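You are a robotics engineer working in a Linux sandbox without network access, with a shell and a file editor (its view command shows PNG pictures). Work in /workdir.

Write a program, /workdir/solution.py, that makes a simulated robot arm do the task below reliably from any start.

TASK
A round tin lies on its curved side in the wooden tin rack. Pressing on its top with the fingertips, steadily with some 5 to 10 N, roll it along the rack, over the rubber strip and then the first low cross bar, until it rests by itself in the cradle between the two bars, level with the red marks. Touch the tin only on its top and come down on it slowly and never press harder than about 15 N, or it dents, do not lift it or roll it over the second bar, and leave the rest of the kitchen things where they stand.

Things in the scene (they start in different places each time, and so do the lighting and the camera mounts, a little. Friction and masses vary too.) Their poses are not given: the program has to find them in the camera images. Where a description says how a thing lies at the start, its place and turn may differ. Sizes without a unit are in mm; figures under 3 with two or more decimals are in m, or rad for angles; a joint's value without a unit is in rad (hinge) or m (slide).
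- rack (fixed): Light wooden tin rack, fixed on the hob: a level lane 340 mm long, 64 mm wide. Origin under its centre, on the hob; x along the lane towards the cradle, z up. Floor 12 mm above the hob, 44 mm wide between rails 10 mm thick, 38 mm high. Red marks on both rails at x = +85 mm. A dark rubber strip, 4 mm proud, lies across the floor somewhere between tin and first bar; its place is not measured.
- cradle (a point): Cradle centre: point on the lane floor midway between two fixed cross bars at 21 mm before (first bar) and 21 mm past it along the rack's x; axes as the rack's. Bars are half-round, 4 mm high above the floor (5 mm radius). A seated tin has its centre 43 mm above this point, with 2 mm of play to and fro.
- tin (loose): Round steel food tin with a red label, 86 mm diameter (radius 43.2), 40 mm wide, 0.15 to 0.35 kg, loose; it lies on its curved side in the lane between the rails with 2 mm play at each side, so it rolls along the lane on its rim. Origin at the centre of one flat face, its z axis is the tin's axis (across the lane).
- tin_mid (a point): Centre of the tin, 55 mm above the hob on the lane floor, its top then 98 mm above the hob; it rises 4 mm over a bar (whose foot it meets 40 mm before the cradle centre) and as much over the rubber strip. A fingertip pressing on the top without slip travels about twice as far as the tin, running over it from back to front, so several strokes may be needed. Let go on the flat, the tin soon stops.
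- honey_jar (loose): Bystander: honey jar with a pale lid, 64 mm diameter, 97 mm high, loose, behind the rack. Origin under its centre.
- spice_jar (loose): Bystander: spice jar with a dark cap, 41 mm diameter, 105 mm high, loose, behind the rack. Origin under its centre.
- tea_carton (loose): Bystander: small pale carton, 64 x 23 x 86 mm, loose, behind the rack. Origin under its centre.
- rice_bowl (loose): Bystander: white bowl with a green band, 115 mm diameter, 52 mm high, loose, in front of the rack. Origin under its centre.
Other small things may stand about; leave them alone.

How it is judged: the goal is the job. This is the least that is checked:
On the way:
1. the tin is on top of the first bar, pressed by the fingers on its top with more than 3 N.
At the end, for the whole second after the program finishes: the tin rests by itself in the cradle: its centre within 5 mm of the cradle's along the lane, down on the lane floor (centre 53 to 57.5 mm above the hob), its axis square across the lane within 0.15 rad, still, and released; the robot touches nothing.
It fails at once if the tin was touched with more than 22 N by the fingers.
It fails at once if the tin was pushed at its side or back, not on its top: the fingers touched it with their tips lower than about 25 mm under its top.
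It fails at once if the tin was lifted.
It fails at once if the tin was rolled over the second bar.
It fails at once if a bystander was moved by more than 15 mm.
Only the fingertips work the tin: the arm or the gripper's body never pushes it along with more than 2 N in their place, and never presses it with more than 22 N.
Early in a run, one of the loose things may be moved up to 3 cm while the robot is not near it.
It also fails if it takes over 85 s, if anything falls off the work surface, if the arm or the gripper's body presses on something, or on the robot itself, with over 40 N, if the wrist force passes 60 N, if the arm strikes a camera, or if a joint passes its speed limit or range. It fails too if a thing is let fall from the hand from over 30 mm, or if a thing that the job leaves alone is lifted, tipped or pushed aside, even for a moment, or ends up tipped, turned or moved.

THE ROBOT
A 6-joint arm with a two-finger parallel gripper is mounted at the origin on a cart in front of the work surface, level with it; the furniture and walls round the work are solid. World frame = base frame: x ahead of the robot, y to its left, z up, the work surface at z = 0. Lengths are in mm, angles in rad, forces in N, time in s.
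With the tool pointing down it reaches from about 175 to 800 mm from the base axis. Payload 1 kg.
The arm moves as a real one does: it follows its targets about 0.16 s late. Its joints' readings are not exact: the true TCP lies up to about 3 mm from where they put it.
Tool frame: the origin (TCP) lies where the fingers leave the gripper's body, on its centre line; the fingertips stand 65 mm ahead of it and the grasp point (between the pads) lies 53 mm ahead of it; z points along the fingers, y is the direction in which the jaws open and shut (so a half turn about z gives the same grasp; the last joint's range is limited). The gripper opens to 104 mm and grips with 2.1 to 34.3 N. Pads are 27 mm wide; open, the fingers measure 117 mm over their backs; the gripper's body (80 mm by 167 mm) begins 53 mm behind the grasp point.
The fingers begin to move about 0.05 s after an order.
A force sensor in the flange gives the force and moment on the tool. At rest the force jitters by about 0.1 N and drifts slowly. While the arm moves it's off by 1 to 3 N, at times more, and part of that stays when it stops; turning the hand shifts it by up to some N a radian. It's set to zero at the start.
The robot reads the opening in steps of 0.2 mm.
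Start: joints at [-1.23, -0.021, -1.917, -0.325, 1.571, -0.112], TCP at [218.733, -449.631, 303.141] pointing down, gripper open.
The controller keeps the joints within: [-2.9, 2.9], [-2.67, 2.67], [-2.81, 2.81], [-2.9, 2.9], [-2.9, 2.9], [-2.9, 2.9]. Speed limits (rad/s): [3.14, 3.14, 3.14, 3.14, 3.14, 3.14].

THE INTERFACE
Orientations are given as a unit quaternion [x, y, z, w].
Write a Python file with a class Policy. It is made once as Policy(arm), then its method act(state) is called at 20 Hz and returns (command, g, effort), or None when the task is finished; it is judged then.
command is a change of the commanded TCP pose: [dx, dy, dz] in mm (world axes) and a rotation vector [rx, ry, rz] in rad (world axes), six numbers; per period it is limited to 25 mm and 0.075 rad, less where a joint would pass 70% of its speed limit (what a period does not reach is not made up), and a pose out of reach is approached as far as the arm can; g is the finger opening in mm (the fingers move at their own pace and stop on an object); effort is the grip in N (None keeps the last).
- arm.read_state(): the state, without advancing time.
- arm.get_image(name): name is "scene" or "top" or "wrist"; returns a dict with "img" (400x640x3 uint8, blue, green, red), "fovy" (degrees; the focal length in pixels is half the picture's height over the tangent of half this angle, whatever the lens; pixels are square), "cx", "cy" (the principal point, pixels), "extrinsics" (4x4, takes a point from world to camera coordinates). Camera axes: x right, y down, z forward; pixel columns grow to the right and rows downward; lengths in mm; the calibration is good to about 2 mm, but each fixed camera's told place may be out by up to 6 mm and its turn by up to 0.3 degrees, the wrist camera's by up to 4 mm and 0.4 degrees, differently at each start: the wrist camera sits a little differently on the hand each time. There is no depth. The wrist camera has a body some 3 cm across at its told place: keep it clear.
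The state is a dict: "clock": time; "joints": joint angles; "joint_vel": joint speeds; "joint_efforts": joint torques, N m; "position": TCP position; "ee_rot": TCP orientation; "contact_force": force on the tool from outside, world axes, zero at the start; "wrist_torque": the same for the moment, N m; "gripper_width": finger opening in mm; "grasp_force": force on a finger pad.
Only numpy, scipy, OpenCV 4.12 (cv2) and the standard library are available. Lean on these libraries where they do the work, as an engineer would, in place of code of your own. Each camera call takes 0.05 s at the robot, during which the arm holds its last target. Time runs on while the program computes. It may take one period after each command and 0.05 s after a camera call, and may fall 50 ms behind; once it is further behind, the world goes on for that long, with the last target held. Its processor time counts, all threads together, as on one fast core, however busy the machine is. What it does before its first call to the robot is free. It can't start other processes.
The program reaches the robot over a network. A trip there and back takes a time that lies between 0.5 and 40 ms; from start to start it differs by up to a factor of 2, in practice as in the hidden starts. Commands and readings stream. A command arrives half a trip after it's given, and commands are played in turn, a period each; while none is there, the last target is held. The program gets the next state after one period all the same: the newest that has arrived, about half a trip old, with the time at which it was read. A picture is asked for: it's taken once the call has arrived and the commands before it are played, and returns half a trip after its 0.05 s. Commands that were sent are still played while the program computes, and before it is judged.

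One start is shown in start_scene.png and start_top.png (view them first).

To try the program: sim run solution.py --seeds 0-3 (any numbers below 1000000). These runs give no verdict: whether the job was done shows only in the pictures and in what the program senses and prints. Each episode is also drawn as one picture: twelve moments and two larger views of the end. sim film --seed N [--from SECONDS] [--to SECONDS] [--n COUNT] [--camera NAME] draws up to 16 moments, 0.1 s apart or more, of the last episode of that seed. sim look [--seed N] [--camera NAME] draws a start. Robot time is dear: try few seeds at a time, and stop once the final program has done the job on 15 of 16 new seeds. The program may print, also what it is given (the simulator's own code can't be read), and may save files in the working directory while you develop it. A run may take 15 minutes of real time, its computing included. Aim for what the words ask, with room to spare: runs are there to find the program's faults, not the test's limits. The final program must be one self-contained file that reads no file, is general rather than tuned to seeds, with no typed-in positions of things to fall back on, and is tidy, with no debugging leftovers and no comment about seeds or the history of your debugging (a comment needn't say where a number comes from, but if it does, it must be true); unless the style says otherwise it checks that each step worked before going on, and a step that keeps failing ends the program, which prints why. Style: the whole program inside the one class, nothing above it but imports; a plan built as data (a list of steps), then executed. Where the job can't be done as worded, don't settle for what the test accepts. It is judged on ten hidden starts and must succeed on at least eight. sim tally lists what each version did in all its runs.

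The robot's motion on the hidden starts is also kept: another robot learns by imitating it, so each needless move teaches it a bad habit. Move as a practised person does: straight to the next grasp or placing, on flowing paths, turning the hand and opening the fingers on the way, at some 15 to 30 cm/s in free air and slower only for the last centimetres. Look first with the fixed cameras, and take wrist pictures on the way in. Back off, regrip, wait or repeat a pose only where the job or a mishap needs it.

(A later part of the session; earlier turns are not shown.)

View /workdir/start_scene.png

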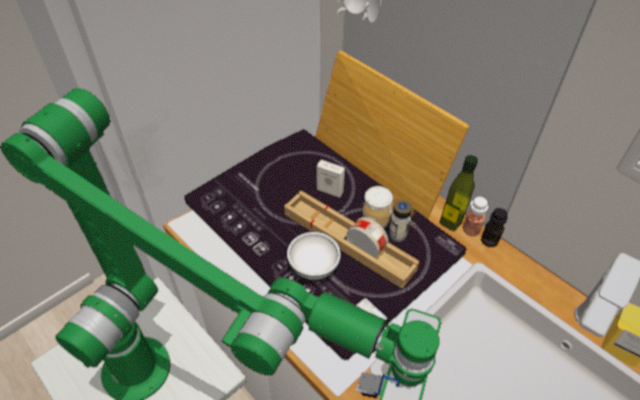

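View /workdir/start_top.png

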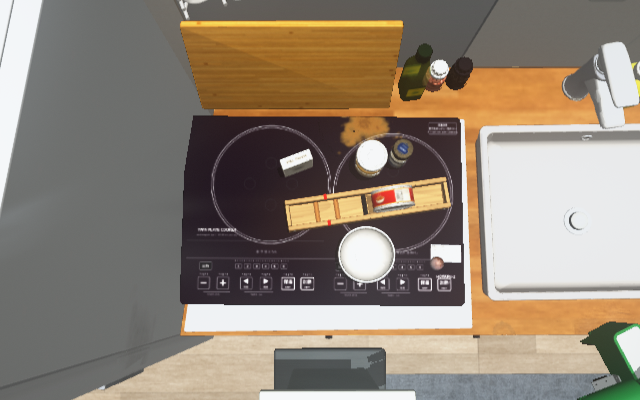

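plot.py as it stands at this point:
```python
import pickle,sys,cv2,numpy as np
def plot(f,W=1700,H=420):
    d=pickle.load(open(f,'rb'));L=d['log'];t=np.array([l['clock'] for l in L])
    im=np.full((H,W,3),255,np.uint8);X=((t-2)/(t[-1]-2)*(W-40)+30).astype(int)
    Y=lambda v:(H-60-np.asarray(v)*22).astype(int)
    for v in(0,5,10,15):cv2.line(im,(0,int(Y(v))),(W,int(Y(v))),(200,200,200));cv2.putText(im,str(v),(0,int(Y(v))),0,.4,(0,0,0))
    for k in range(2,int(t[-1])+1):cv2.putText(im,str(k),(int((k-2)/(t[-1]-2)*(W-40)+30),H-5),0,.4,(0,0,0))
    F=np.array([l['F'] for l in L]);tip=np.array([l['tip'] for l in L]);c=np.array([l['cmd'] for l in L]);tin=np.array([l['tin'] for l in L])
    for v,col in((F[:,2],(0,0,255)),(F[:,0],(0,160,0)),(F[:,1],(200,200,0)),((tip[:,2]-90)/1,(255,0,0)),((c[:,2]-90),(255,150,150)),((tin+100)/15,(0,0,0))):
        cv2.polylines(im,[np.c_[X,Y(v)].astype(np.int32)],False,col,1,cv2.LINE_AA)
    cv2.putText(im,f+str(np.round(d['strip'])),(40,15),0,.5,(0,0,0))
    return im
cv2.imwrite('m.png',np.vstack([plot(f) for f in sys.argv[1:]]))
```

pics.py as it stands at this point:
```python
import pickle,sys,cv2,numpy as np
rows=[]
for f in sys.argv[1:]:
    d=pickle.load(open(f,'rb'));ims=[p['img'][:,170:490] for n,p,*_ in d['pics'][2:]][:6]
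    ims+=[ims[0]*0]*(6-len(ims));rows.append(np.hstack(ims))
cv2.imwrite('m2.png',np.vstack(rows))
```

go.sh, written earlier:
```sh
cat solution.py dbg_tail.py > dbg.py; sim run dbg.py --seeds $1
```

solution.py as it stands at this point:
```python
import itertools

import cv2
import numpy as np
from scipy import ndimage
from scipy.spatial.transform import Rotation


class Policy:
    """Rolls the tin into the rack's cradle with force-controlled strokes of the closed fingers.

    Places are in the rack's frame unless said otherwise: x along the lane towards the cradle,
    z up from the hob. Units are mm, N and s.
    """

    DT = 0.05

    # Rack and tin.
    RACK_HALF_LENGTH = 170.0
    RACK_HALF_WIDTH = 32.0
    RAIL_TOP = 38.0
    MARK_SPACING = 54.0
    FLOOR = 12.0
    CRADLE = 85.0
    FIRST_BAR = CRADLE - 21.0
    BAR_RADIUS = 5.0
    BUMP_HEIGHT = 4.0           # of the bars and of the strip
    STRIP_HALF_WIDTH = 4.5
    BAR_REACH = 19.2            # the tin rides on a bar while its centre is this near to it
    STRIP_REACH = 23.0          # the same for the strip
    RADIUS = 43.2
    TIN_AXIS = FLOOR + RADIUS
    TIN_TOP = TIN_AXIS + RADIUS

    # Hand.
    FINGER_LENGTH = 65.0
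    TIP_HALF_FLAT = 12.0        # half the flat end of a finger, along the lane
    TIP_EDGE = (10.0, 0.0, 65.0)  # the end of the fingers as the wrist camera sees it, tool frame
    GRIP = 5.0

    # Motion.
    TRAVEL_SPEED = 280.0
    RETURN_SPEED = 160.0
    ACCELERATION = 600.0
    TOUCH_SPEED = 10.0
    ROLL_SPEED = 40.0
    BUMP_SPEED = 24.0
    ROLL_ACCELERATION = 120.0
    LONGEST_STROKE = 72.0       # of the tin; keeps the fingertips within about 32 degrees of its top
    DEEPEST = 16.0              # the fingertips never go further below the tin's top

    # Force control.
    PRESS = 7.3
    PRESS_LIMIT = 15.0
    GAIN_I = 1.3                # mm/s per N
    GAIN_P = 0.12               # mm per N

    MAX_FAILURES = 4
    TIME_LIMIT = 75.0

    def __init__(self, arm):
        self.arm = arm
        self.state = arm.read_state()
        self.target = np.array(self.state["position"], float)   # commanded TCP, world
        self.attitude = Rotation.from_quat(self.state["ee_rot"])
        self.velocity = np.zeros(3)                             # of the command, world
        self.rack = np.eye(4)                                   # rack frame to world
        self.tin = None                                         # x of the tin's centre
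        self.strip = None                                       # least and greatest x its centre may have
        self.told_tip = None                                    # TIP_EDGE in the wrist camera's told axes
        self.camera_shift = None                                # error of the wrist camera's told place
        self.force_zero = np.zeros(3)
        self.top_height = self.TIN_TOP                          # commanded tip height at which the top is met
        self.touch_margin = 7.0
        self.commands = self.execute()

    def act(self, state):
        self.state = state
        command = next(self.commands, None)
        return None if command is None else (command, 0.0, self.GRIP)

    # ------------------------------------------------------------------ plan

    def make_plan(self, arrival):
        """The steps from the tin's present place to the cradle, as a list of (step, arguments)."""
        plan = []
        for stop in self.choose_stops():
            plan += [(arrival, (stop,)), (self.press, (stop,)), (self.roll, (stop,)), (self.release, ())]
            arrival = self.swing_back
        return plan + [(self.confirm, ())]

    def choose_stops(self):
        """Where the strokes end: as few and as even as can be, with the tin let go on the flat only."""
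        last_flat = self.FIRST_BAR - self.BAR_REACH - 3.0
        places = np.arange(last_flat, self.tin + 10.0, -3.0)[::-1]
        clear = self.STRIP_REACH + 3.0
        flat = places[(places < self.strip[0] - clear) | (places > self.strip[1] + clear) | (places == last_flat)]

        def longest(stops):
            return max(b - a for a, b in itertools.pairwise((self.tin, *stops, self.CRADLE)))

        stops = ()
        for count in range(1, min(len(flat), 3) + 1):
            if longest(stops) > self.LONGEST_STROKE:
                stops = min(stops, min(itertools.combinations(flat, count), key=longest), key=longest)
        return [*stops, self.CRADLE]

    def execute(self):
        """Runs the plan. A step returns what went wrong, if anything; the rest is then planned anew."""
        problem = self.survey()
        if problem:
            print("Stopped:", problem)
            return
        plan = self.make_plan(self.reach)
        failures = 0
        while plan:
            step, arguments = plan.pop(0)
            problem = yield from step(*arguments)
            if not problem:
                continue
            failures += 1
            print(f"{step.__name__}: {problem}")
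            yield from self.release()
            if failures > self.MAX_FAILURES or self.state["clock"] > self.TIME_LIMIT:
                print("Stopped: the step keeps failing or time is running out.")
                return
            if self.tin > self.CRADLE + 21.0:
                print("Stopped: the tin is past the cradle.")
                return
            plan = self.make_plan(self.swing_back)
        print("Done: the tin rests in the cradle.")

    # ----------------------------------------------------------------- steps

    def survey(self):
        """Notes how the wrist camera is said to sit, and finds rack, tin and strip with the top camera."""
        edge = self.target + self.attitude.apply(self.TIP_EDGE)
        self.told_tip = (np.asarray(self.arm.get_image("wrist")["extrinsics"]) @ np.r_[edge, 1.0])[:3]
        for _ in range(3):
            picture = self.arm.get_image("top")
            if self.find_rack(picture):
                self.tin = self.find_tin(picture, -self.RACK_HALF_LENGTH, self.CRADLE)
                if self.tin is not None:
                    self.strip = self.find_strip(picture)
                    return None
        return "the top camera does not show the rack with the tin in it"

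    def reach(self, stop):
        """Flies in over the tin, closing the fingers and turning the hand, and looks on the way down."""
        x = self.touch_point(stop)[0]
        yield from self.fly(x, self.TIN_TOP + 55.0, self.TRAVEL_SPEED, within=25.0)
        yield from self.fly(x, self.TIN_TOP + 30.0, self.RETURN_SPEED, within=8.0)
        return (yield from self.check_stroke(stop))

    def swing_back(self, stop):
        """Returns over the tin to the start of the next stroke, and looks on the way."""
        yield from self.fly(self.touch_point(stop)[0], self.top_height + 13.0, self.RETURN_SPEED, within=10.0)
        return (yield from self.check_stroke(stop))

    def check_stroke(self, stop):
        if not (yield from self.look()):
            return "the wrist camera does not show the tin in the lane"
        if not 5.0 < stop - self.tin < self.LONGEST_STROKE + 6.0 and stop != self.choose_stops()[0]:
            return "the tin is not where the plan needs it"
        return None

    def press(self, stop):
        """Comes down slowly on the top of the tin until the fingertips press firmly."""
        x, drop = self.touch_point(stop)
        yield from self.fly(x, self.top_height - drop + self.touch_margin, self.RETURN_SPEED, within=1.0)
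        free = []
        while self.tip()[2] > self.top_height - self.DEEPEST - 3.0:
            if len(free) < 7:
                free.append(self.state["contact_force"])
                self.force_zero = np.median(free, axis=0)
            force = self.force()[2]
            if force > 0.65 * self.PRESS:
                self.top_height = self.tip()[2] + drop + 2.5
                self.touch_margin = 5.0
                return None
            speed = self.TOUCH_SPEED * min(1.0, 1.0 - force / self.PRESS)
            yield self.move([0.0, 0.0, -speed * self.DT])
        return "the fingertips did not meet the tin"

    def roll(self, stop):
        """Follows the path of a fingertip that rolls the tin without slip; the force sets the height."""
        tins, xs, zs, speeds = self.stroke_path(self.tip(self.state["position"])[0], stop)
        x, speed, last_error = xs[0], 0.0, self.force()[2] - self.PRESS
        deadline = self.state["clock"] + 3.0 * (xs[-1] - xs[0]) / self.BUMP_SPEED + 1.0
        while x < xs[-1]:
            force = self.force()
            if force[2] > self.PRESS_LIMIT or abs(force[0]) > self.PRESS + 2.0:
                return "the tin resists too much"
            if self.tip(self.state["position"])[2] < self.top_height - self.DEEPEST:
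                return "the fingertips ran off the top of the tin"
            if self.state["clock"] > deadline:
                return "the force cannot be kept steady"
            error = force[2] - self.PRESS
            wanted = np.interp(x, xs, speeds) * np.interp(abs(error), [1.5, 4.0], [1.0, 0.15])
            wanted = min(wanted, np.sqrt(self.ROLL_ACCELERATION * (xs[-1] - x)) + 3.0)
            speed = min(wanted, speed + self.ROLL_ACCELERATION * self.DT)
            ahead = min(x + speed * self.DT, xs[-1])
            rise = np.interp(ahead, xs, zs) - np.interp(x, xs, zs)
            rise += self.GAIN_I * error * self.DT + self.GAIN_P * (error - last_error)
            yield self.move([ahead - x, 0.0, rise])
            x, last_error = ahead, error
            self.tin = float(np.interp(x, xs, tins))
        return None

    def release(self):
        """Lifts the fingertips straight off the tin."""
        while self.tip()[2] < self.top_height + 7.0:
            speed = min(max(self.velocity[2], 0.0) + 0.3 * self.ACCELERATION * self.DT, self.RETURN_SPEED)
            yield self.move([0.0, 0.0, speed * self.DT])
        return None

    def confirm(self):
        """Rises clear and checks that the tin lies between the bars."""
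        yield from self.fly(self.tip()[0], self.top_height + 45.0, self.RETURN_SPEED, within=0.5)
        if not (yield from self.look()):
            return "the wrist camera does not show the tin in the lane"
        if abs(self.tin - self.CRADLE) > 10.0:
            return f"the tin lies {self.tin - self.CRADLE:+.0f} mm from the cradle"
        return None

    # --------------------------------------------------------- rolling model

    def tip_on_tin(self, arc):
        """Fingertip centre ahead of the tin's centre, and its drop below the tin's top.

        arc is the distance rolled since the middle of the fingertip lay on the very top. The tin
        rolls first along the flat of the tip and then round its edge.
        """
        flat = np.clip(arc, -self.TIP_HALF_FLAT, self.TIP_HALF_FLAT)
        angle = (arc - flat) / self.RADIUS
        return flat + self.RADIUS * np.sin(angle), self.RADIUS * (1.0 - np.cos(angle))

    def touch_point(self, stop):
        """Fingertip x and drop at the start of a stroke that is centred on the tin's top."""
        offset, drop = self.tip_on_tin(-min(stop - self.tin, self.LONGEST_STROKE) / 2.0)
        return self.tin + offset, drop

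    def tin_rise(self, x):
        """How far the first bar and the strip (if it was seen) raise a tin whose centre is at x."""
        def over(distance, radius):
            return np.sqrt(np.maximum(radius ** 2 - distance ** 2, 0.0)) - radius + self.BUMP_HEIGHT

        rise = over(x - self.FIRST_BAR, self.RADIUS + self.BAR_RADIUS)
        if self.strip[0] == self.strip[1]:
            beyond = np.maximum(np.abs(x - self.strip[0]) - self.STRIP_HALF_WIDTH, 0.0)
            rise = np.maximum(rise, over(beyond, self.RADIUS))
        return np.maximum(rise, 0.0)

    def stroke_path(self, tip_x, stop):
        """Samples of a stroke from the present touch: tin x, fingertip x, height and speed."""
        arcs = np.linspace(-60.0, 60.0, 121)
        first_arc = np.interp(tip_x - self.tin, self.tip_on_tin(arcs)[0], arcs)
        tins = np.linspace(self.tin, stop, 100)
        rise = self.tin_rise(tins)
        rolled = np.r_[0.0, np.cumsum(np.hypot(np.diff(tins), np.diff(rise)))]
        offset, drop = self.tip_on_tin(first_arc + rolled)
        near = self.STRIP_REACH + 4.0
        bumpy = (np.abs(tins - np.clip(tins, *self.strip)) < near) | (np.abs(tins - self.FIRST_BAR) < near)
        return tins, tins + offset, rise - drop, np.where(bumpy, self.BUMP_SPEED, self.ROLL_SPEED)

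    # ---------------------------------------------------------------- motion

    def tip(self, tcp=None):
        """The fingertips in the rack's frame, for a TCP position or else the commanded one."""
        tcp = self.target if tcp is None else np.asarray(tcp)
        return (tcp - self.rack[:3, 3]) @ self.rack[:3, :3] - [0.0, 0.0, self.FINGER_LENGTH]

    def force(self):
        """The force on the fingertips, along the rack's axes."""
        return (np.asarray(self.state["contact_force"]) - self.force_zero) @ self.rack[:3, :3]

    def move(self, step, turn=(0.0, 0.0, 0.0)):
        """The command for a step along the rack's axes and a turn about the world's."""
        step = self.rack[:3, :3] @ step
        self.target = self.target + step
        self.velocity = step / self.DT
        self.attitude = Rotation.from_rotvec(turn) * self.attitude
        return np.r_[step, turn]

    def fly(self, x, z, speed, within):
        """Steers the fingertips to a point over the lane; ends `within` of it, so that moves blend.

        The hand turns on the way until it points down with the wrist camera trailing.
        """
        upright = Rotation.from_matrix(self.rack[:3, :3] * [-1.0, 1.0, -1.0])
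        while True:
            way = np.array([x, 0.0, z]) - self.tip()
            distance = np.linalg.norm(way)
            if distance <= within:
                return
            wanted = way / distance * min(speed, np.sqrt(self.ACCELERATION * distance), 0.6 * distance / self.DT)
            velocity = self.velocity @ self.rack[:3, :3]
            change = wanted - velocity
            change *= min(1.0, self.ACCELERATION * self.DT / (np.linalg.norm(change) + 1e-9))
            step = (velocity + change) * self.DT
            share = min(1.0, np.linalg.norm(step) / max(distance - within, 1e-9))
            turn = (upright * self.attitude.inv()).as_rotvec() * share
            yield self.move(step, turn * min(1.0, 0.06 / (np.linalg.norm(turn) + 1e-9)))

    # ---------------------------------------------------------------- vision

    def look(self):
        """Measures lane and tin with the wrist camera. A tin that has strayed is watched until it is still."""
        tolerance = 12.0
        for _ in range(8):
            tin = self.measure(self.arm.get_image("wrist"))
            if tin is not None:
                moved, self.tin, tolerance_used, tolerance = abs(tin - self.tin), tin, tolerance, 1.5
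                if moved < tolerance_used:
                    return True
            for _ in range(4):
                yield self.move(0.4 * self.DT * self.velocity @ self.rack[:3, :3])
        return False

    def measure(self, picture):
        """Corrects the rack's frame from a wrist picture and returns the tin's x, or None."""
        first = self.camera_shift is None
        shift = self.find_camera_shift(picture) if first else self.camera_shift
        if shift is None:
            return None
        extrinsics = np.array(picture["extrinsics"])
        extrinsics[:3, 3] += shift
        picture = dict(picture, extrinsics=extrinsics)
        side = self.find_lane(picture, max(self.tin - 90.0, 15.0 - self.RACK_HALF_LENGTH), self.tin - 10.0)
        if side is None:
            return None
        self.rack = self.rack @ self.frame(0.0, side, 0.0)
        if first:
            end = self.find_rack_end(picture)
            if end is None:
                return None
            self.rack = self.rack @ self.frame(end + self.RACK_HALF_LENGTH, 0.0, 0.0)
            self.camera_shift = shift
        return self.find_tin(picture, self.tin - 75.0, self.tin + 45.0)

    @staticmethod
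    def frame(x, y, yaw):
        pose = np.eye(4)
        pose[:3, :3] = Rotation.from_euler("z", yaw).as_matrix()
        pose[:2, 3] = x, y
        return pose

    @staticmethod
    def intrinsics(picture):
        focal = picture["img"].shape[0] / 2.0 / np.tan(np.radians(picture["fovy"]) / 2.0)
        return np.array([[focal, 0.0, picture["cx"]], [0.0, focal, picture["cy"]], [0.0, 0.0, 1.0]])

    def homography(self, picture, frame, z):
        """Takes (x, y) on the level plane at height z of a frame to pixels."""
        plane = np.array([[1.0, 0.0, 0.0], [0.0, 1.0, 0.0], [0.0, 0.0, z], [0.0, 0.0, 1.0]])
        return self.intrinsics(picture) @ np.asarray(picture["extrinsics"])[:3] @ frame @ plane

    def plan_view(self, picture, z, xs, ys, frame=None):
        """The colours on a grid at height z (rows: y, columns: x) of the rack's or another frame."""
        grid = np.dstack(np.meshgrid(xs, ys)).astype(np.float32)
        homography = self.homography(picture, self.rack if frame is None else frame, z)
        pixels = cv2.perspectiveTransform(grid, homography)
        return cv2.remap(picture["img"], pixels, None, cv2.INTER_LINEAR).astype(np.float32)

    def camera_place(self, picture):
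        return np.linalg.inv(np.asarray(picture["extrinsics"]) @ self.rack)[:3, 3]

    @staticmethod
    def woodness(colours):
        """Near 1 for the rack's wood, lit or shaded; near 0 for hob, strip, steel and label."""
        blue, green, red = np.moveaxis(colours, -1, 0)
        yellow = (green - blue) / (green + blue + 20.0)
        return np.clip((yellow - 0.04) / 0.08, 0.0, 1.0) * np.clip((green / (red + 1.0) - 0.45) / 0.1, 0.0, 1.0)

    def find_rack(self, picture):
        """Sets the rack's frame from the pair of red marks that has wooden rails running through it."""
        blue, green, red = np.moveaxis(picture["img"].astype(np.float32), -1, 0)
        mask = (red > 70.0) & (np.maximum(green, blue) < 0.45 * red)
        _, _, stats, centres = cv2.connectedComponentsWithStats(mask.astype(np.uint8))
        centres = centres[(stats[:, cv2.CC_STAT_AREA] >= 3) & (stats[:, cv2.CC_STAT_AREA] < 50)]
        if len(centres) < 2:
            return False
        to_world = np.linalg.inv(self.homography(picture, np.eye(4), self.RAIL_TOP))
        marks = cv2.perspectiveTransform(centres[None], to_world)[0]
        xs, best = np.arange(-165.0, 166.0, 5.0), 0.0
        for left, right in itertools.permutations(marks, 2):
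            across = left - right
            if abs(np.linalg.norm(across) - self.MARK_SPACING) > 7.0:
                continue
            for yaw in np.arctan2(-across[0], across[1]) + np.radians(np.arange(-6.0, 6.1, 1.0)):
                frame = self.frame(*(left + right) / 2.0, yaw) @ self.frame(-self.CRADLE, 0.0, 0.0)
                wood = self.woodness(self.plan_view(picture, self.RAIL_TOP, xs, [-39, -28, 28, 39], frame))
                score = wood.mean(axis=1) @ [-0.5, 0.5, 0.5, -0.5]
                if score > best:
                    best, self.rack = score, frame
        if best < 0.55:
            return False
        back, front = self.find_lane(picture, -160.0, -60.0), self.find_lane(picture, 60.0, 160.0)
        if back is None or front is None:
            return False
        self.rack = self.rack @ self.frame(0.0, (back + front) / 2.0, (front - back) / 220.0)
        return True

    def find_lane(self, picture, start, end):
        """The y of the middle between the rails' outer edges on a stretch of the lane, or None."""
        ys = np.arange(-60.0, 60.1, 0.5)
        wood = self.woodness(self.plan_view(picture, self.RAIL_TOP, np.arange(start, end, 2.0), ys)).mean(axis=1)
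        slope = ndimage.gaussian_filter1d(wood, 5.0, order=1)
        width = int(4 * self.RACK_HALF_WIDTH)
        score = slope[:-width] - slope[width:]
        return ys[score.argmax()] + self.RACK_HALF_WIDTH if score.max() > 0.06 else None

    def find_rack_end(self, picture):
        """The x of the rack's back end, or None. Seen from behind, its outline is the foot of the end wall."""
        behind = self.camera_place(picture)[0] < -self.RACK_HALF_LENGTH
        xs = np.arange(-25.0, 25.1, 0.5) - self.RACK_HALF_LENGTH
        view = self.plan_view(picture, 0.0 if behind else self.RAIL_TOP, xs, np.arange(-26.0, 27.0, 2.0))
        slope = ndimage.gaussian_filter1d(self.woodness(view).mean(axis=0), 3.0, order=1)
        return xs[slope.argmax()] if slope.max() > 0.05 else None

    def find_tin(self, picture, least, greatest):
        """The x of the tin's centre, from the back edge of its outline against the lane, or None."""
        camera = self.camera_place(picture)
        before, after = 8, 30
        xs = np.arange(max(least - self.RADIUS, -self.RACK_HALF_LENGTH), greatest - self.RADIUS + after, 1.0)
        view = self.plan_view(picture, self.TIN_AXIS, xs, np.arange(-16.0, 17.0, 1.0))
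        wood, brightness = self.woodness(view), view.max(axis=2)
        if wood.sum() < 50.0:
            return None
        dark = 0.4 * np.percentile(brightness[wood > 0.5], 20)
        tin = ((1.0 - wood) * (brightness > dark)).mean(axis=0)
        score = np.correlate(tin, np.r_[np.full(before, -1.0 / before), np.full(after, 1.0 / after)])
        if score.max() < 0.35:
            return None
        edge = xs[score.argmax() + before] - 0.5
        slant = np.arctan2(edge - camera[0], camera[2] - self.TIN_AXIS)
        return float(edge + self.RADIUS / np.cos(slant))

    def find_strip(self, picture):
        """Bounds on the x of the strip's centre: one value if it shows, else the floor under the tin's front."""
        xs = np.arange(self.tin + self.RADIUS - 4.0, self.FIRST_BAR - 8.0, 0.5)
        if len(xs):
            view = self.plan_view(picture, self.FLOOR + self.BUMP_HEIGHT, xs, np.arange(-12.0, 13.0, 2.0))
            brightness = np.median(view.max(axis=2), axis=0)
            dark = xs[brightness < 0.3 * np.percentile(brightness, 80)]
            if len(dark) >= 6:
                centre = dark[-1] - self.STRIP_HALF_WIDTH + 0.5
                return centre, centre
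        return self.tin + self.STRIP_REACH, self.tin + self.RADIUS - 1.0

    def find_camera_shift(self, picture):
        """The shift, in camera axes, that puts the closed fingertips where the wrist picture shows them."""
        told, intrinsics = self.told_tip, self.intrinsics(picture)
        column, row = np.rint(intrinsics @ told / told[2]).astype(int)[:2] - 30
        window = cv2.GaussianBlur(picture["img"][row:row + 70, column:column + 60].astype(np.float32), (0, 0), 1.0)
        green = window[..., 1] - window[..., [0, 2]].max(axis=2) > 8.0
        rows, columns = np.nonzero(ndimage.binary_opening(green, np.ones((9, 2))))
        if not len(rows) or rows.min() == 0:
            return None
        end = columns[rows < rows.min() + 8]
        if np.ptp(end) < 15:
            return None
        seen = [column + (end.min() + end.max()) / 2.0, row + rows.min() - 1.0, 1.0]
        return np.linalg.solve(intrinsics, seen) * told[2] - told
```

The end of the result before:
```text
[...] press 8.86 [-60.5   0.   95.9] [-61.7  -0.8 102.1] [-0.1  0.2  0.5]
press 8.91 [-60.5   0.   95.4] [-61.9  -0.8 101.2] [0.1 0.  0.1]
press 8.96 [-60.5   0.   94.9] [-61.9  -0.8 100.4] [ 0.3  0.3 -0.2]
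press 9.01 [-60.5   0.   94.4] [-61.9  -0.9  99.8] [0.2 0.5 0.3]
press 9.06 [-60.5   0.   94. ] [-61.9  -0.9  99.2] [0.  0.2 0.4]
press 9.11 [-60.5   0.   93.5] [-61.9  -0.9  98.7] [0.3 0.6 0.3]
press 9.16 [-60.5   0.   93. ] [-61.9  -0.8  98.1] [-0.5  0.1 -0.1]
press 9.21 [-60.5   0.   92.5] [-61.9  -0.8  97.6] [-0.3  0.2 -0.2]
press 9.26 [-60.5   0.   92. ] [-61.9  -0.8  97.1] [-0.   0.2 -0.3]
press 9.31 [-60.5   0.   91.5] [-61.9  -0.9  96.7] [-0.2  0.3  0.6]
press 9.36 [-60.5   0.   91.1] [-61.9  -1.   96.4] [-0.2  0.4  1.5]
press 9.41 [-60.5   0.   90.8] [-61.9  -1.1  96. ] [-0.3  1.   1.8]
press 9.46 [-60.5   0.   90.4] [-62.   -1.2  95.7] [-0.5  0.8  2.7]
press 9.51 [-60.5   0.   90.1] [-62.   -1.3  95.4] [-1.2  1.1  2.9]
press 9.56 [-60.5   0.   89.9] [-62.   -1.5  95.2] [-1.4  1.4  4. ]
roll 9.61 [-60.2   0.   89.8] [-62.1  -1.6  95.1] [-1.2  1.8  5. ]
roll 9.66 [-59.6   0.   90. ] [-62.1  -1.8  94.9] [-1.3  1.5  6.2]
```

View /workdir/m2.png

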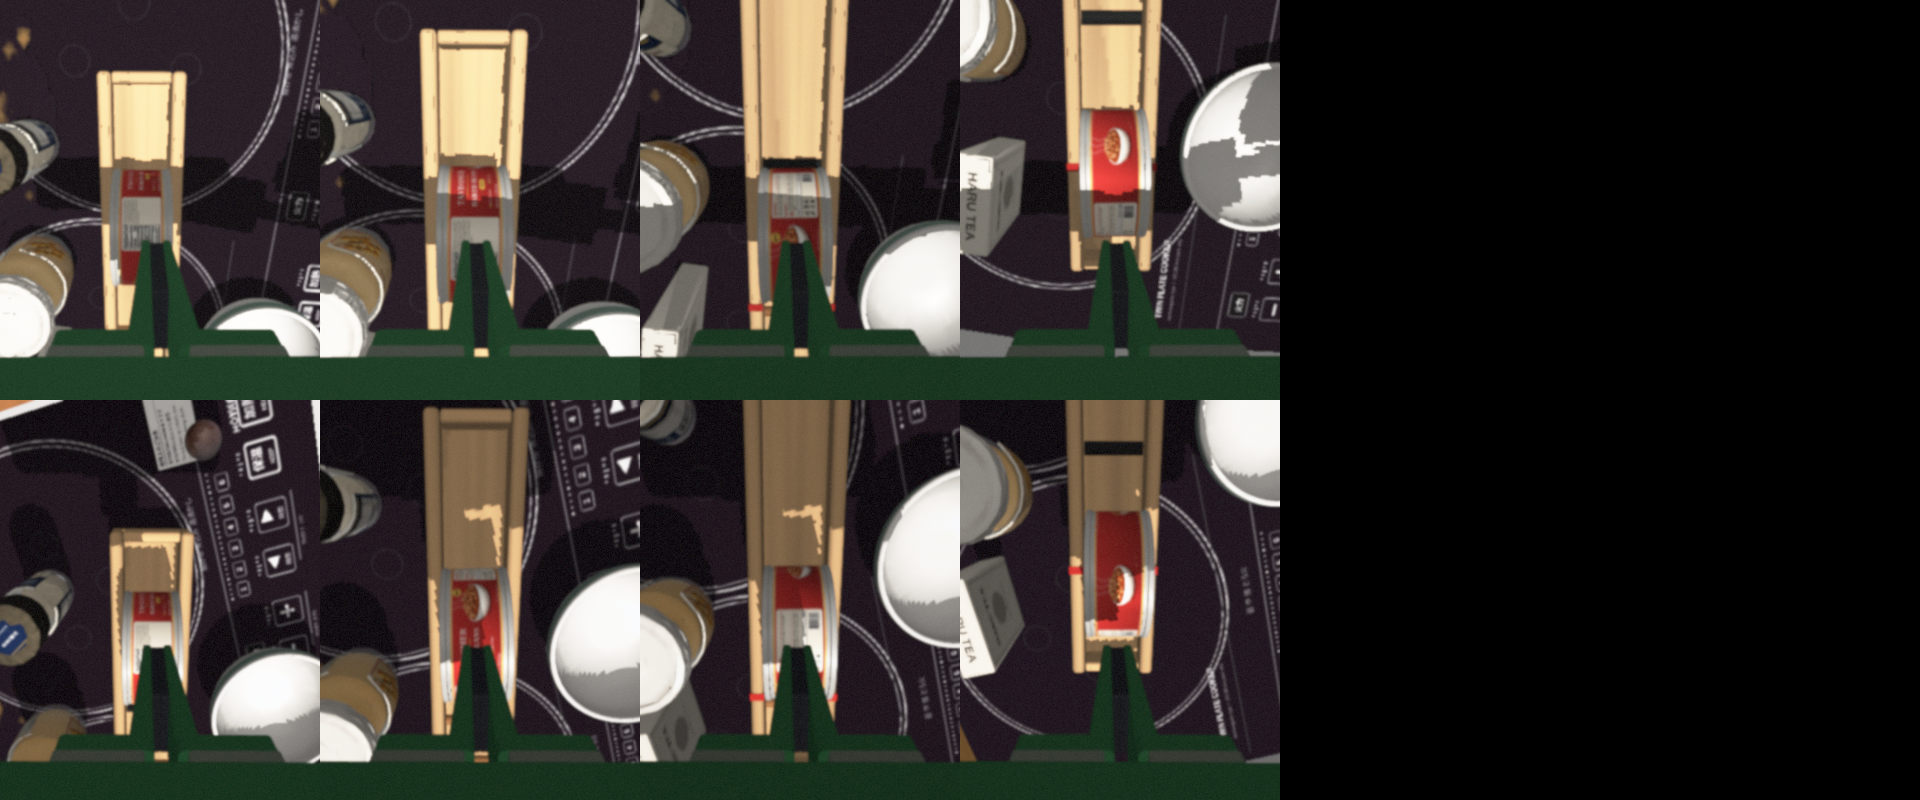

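```bash
cd /workdir; python3 - <<'E'
s=open('solution.py').read()
def rep(a,b):
    global s
    assert s.count(a)==1,a
    s=s.replace(a,b)
def block(a,z,b):
    global s
    i=s.index(a);j=s.index(z,i);s=s[:i]+b+s[j:]
rep("TIP_HALF_FLAT = 12.0","TIP_HALF_FLAT = 11.5")
rep("LONGEST_STROKE = 72.0       # of the tin; keeps the fingertips within about 32 degrees of its top",
    "LONGEST_STROKE = 74.0       # of the tin; keeps the fingertips within about 35 degrees of its top")
rep("PRESS = 7.3","PRESS = 7.7")
rep("GAIN_P = 0.12 ","GAIN_P = 0.18 ")
rep("    MAX_FAILURES = 4\n","    STRAY = 8.0                 # a tin this far from its expected place calls for a new plan\n    MAX_FAILURES = 5\n")
rep("        self.touch_margin = 7.0\n","        self.touch_margin = 6.0                                 # the slow descent starts this far above the tin\n        self.touch_x = None                                     # where the fingertips last came down\n")
block("    def choose_stops","    def execute",'''    def choose_stops(self):
        """Where the strokes end: as few and as even as can be, with the tin let go on the flat only."""
        if self.tin > self.FIRST_BAR - self.BAR_REACH / 2.0:
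            return []
        last_flat = self.FIRST_BAR - self.BAR_REACH - 3.0
        places = np.arange(last_flat, self.tin + 10.0, -2.0)[::-1]
        clear = self.STRIP_REACH + 2.0
        flat = places[(places < self.strip[0] - clear) | (places > self.strip[1] + clear) | (places == last_flat)]

        def cost(stops):
            strokes = [b - a for a, b in itertools.pairwise((self.tin, *stops, self.CRADLE))]
            return max(max(strokes) - self.LONGEST_STROKE, 0.0), len(strokes), sum(s * s for s in strokes)

        best = ()
        for count in (1, 2, 3):
            if cost(best)[0] > 0.0:
                best = min([best, *itertools.combinations(flat.tolist(), count)], key=cost)
        return [*best, self.CRADLE]

''')
rep('''            if self.tin > self.CRADLE + 21.0:
                print("Stopped: the tin is past the cradle.")
                return
''','')
rep('''                print("Stopped: the step keeps failing or time is running out.")''',
    '''                print(f"Stopped after {failures} mishaps and {self.state['clock']:.0f} s; the last: {problem}")''')
s=s.replace("return (yield from self.check_stroke(stop))","return (yield from self.check_tin(self.tin))")
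block("    def check_stroke","    def roll",'''    def press(self, stop):
        """Comes down slowly on the top of the tin until the fingertips press firmly."""
        x, drop = self.touch_point(stop)
        yield from self.fly(x, self.top_height - drop + self.touch_margin, self.RETURN_SPEED, within=1.0)
        free, touched = [], False
        while self.tip()[2] > self.top_height - self.DEEPEST - 3.0:
            if not touched:
                # The zero trails the newest readings, so that the onset of contact stays out of it.
                free.append(self.state["contact_force"])
                self.force_zero = np.median(free[-11:-4] or free, axis=0)
                self.touch_x = self.tip(self.state["position"])[0]
            force = self.force()[2]
            touched = force > (1.5 if len(free) > 6 else 3.0)
            if force > 0.6 * self.PRESS:
                self.top_height = self.tip()[2] + drop + 2.5
                self.touch_margin = 5.5
                return None
            speed = self.TOUCH_SPEED * min(1.0, 1.0 - force / self.PRESS)
            yield self.move([0.0, 0.0, -speed * self.DT])
        return "the fingertips did not meet the tin"

''')
rep('self.stroke_path(self.tip(self.state["position"])[0], stop)','self.stroke_path(stop)')
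rep("def stroke_path(self, tip_x, stop)","def stroke_path(self, stop)")
rep("np.interp(tip_x - self.tin,","np.interp(self.touch_x - self.tin,")
block('''        if not (yield from self.look()):
            return "the wrist camera does not show the tin in the lane"
        if abs(self.tin - self.CRADLE)''',"    # --------------------------------------------------------- rolling",'''        return (yield from self.check_tin(self.CRADLE))

''')
block("    def look","    def measure",'''    def check_tin(self, expected):
        """Checks the tin's place with the wrist camera. A tin that has strayed is watched until it is still."""
        last = None
        for _ in range(8):
            seen = self.measure(self.arm.get_image("wrist"))
            if seen is not None:
                self.tin = seen
                if abs(seen - expected) < self.STRAY:
                    return None
                if last is not None and abs(seen - last) < 1.5:
                    return f"the tin lies {seen - expected:+.0f} mm from where it should"
                last = seen
            for _ in range(5):
                yield self.move(0.4 * self.DT * self.velocity @ self.rack[:3, :3])
        return "the wrist camera does not show the tin at rest in the lane"

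''')
rep("max(least - self.RADIUS, -self.RACK_HALF_LENGTH), greatest","max(least - self.RADIUS, -self.RACK_HALF_LENGTH - before), greatest")
open('solution.py','w').write(s)
E
rm data/run*; bash go.sh 11,12,13,18; python3 plot.py data/run*;python3 pics.py data/run*
```

View /workdir/m.png

```text
seed 11: ran (20.55 s)
  peaks (forces smoothed over 0.04 s; joint_speed as a share of its limit): {'wrist_N': 10.19, 'joint_speed': 0.37}
  printed:
    tin -46.1 strip [-23.1  -3.9] stops [21.8 85. ] rack [531.6 -61.7]
    t=2.2 expected -46.1 seen -45.3 rack [546.  -61.6] shift [ 1.6 -0.1  0. ]
    t=11.1 expected 21.8 seen 17.0 rack [545.  -61.3] shift [ 1.6 -0.1  0. ]
    t=19.2 expected 85.0 seen 85.5 rack [544.1 -60.9] shift [ 1.6 -0.1  0. ]
    Done: the tin rests in the cradle.
    file run_44.63
    roll 4.0-10.1 Fz 3.7..9.2 sd 1.28 Fx -3.2..1.8 Fy 2.2 lowest tip 91.1
    roll 12.7-18.2 Fz 3.6..8.7 sd 1.04 Fx -2.9..3.3 Fy 3.0 lowest tip 91.5
seed 12: ran (20.82 s)
  peaks (forces smoothed over 0.04 s; joint_speed as a share of its limit): {'wrist_N': 9.83, 'joint_speed': 0.31}
  printed:
    tin -49.3 strip [-26.3  -7.1] stops [19.8 85. ] rack [579.4 106.3]
    t=2.8 expected -49.3 seen -47.1 rack [583.3 101.3] shift [-0.1 -3.   0. ]
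    t=11.8 expected 19.8 seen 17.1 rack [582.8 101.4] shift [-0.1 -3.   0. ]
    t=19.4 expected 85.0 seen 86.5 rack [582.8 101.4] shift [-0.1 -3.   0. ]
    Done: the tin rests in the cradle.
    file run_28.96
    roll 4.6-10.8 Fz 4.4..10.4 sd 1.52 Fx -3.8..2.1 Fy 2.0 lowest tip 92.0
    roll 13.1-18.5 Fz 4.2..8.7 sd 0.91 Fx -2.9..3.1 Fy 2.1 lowest tip 91.5
seed 13: ran (20.87 s)
  peaks (forces smoothed over 0.04 s; joint_speed as a share of its limit): {'wrist_N': 9.98, 'joint_speed': 0.3}
  printed:
    tin -48.3 strip [-25.3  -6.1] stops [19.8 85. ] rack [574.6  66.5]
    t=2.7 expected -48.3 seen -46.0 rack [572.   62.3] shift [ 2.5 -1.6  0. ]
    t=11.6 expected 19.8 seen 15.0 rack [573.5  62.1] shift [ 2.5 -1.6  0. ]
    t=19.5 expected 85.0 seen 86.5 rack [574.5  61.9] shift [ 2.5 -1.6  0. ]
    Done: the tin rests in the cradle.
    file run_66.09
    roll 4.5-10.5 Fz 4.6..9.7 sd 1.44 Fx -2.3..2.1 Fy 2.5 lowest tip 91.8
    roll 13.0-18.5 Fz 3.4..9.0 sd 0.95 Fx -3.6..2.3 Fy 2.1 lowest tip 90.8
seed 18: ran (23.19 s)
  peaks (forces smoothed over 0.04 s; joint_speed as a share of its limit): {'wrist_N': 9.29, 'joint_speed': 0.35}
  printed:
    tin -72.3 strip [10.4 10.4] stops [-18.2  35.8  85. ] rack [496.  132.4]
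    t=2.7 expected -72.3 seen -71.8 rack [498.1 127. ] shift [0.8 0.8 0. ]
    t=8.3 expected -18.2 seen -20.1 rack [497.6 127.2] shift [0.8 0.8 0. ]
    t=15.5 expected 35.8 seen 38.2 rack [497.6 127.2] shift [0.8 0.8 0. ]
    t=21.8 expected 85.0 seen 86.6 rack [497.6 127.2] shift [0.8 0.8 0. ]
    Done: the tin rests in the cradle.
    file run_66.60
    roll 4.5-7.4 Fz 5.5..8.5 sd 0.81 Fx -2.2..1.3 Fy 2.1 lowest tip 95.1
    roll 9.7-14.6 Fz 3.7..9.3 sd 1.14 Fx -3.4..2.1 Fy 2.6 lowest tip 94.4
    roll 16.8-20.9 Fz 5.5..9.0 sd 0.85 Fx -3.4..1.8 Fy 2.3 lowest tip 95.6
seed 11 drawn, picture: /workdir/pics/film_13_11.png
seed 12 drawn, picture: /workdir/pics/film_13_12.png
seed 13 drawn, picture: /workdir/pics/film_13_13.png
seed 18 drawn, picture: /workdir/pics/film_13_18.png
4 run
```

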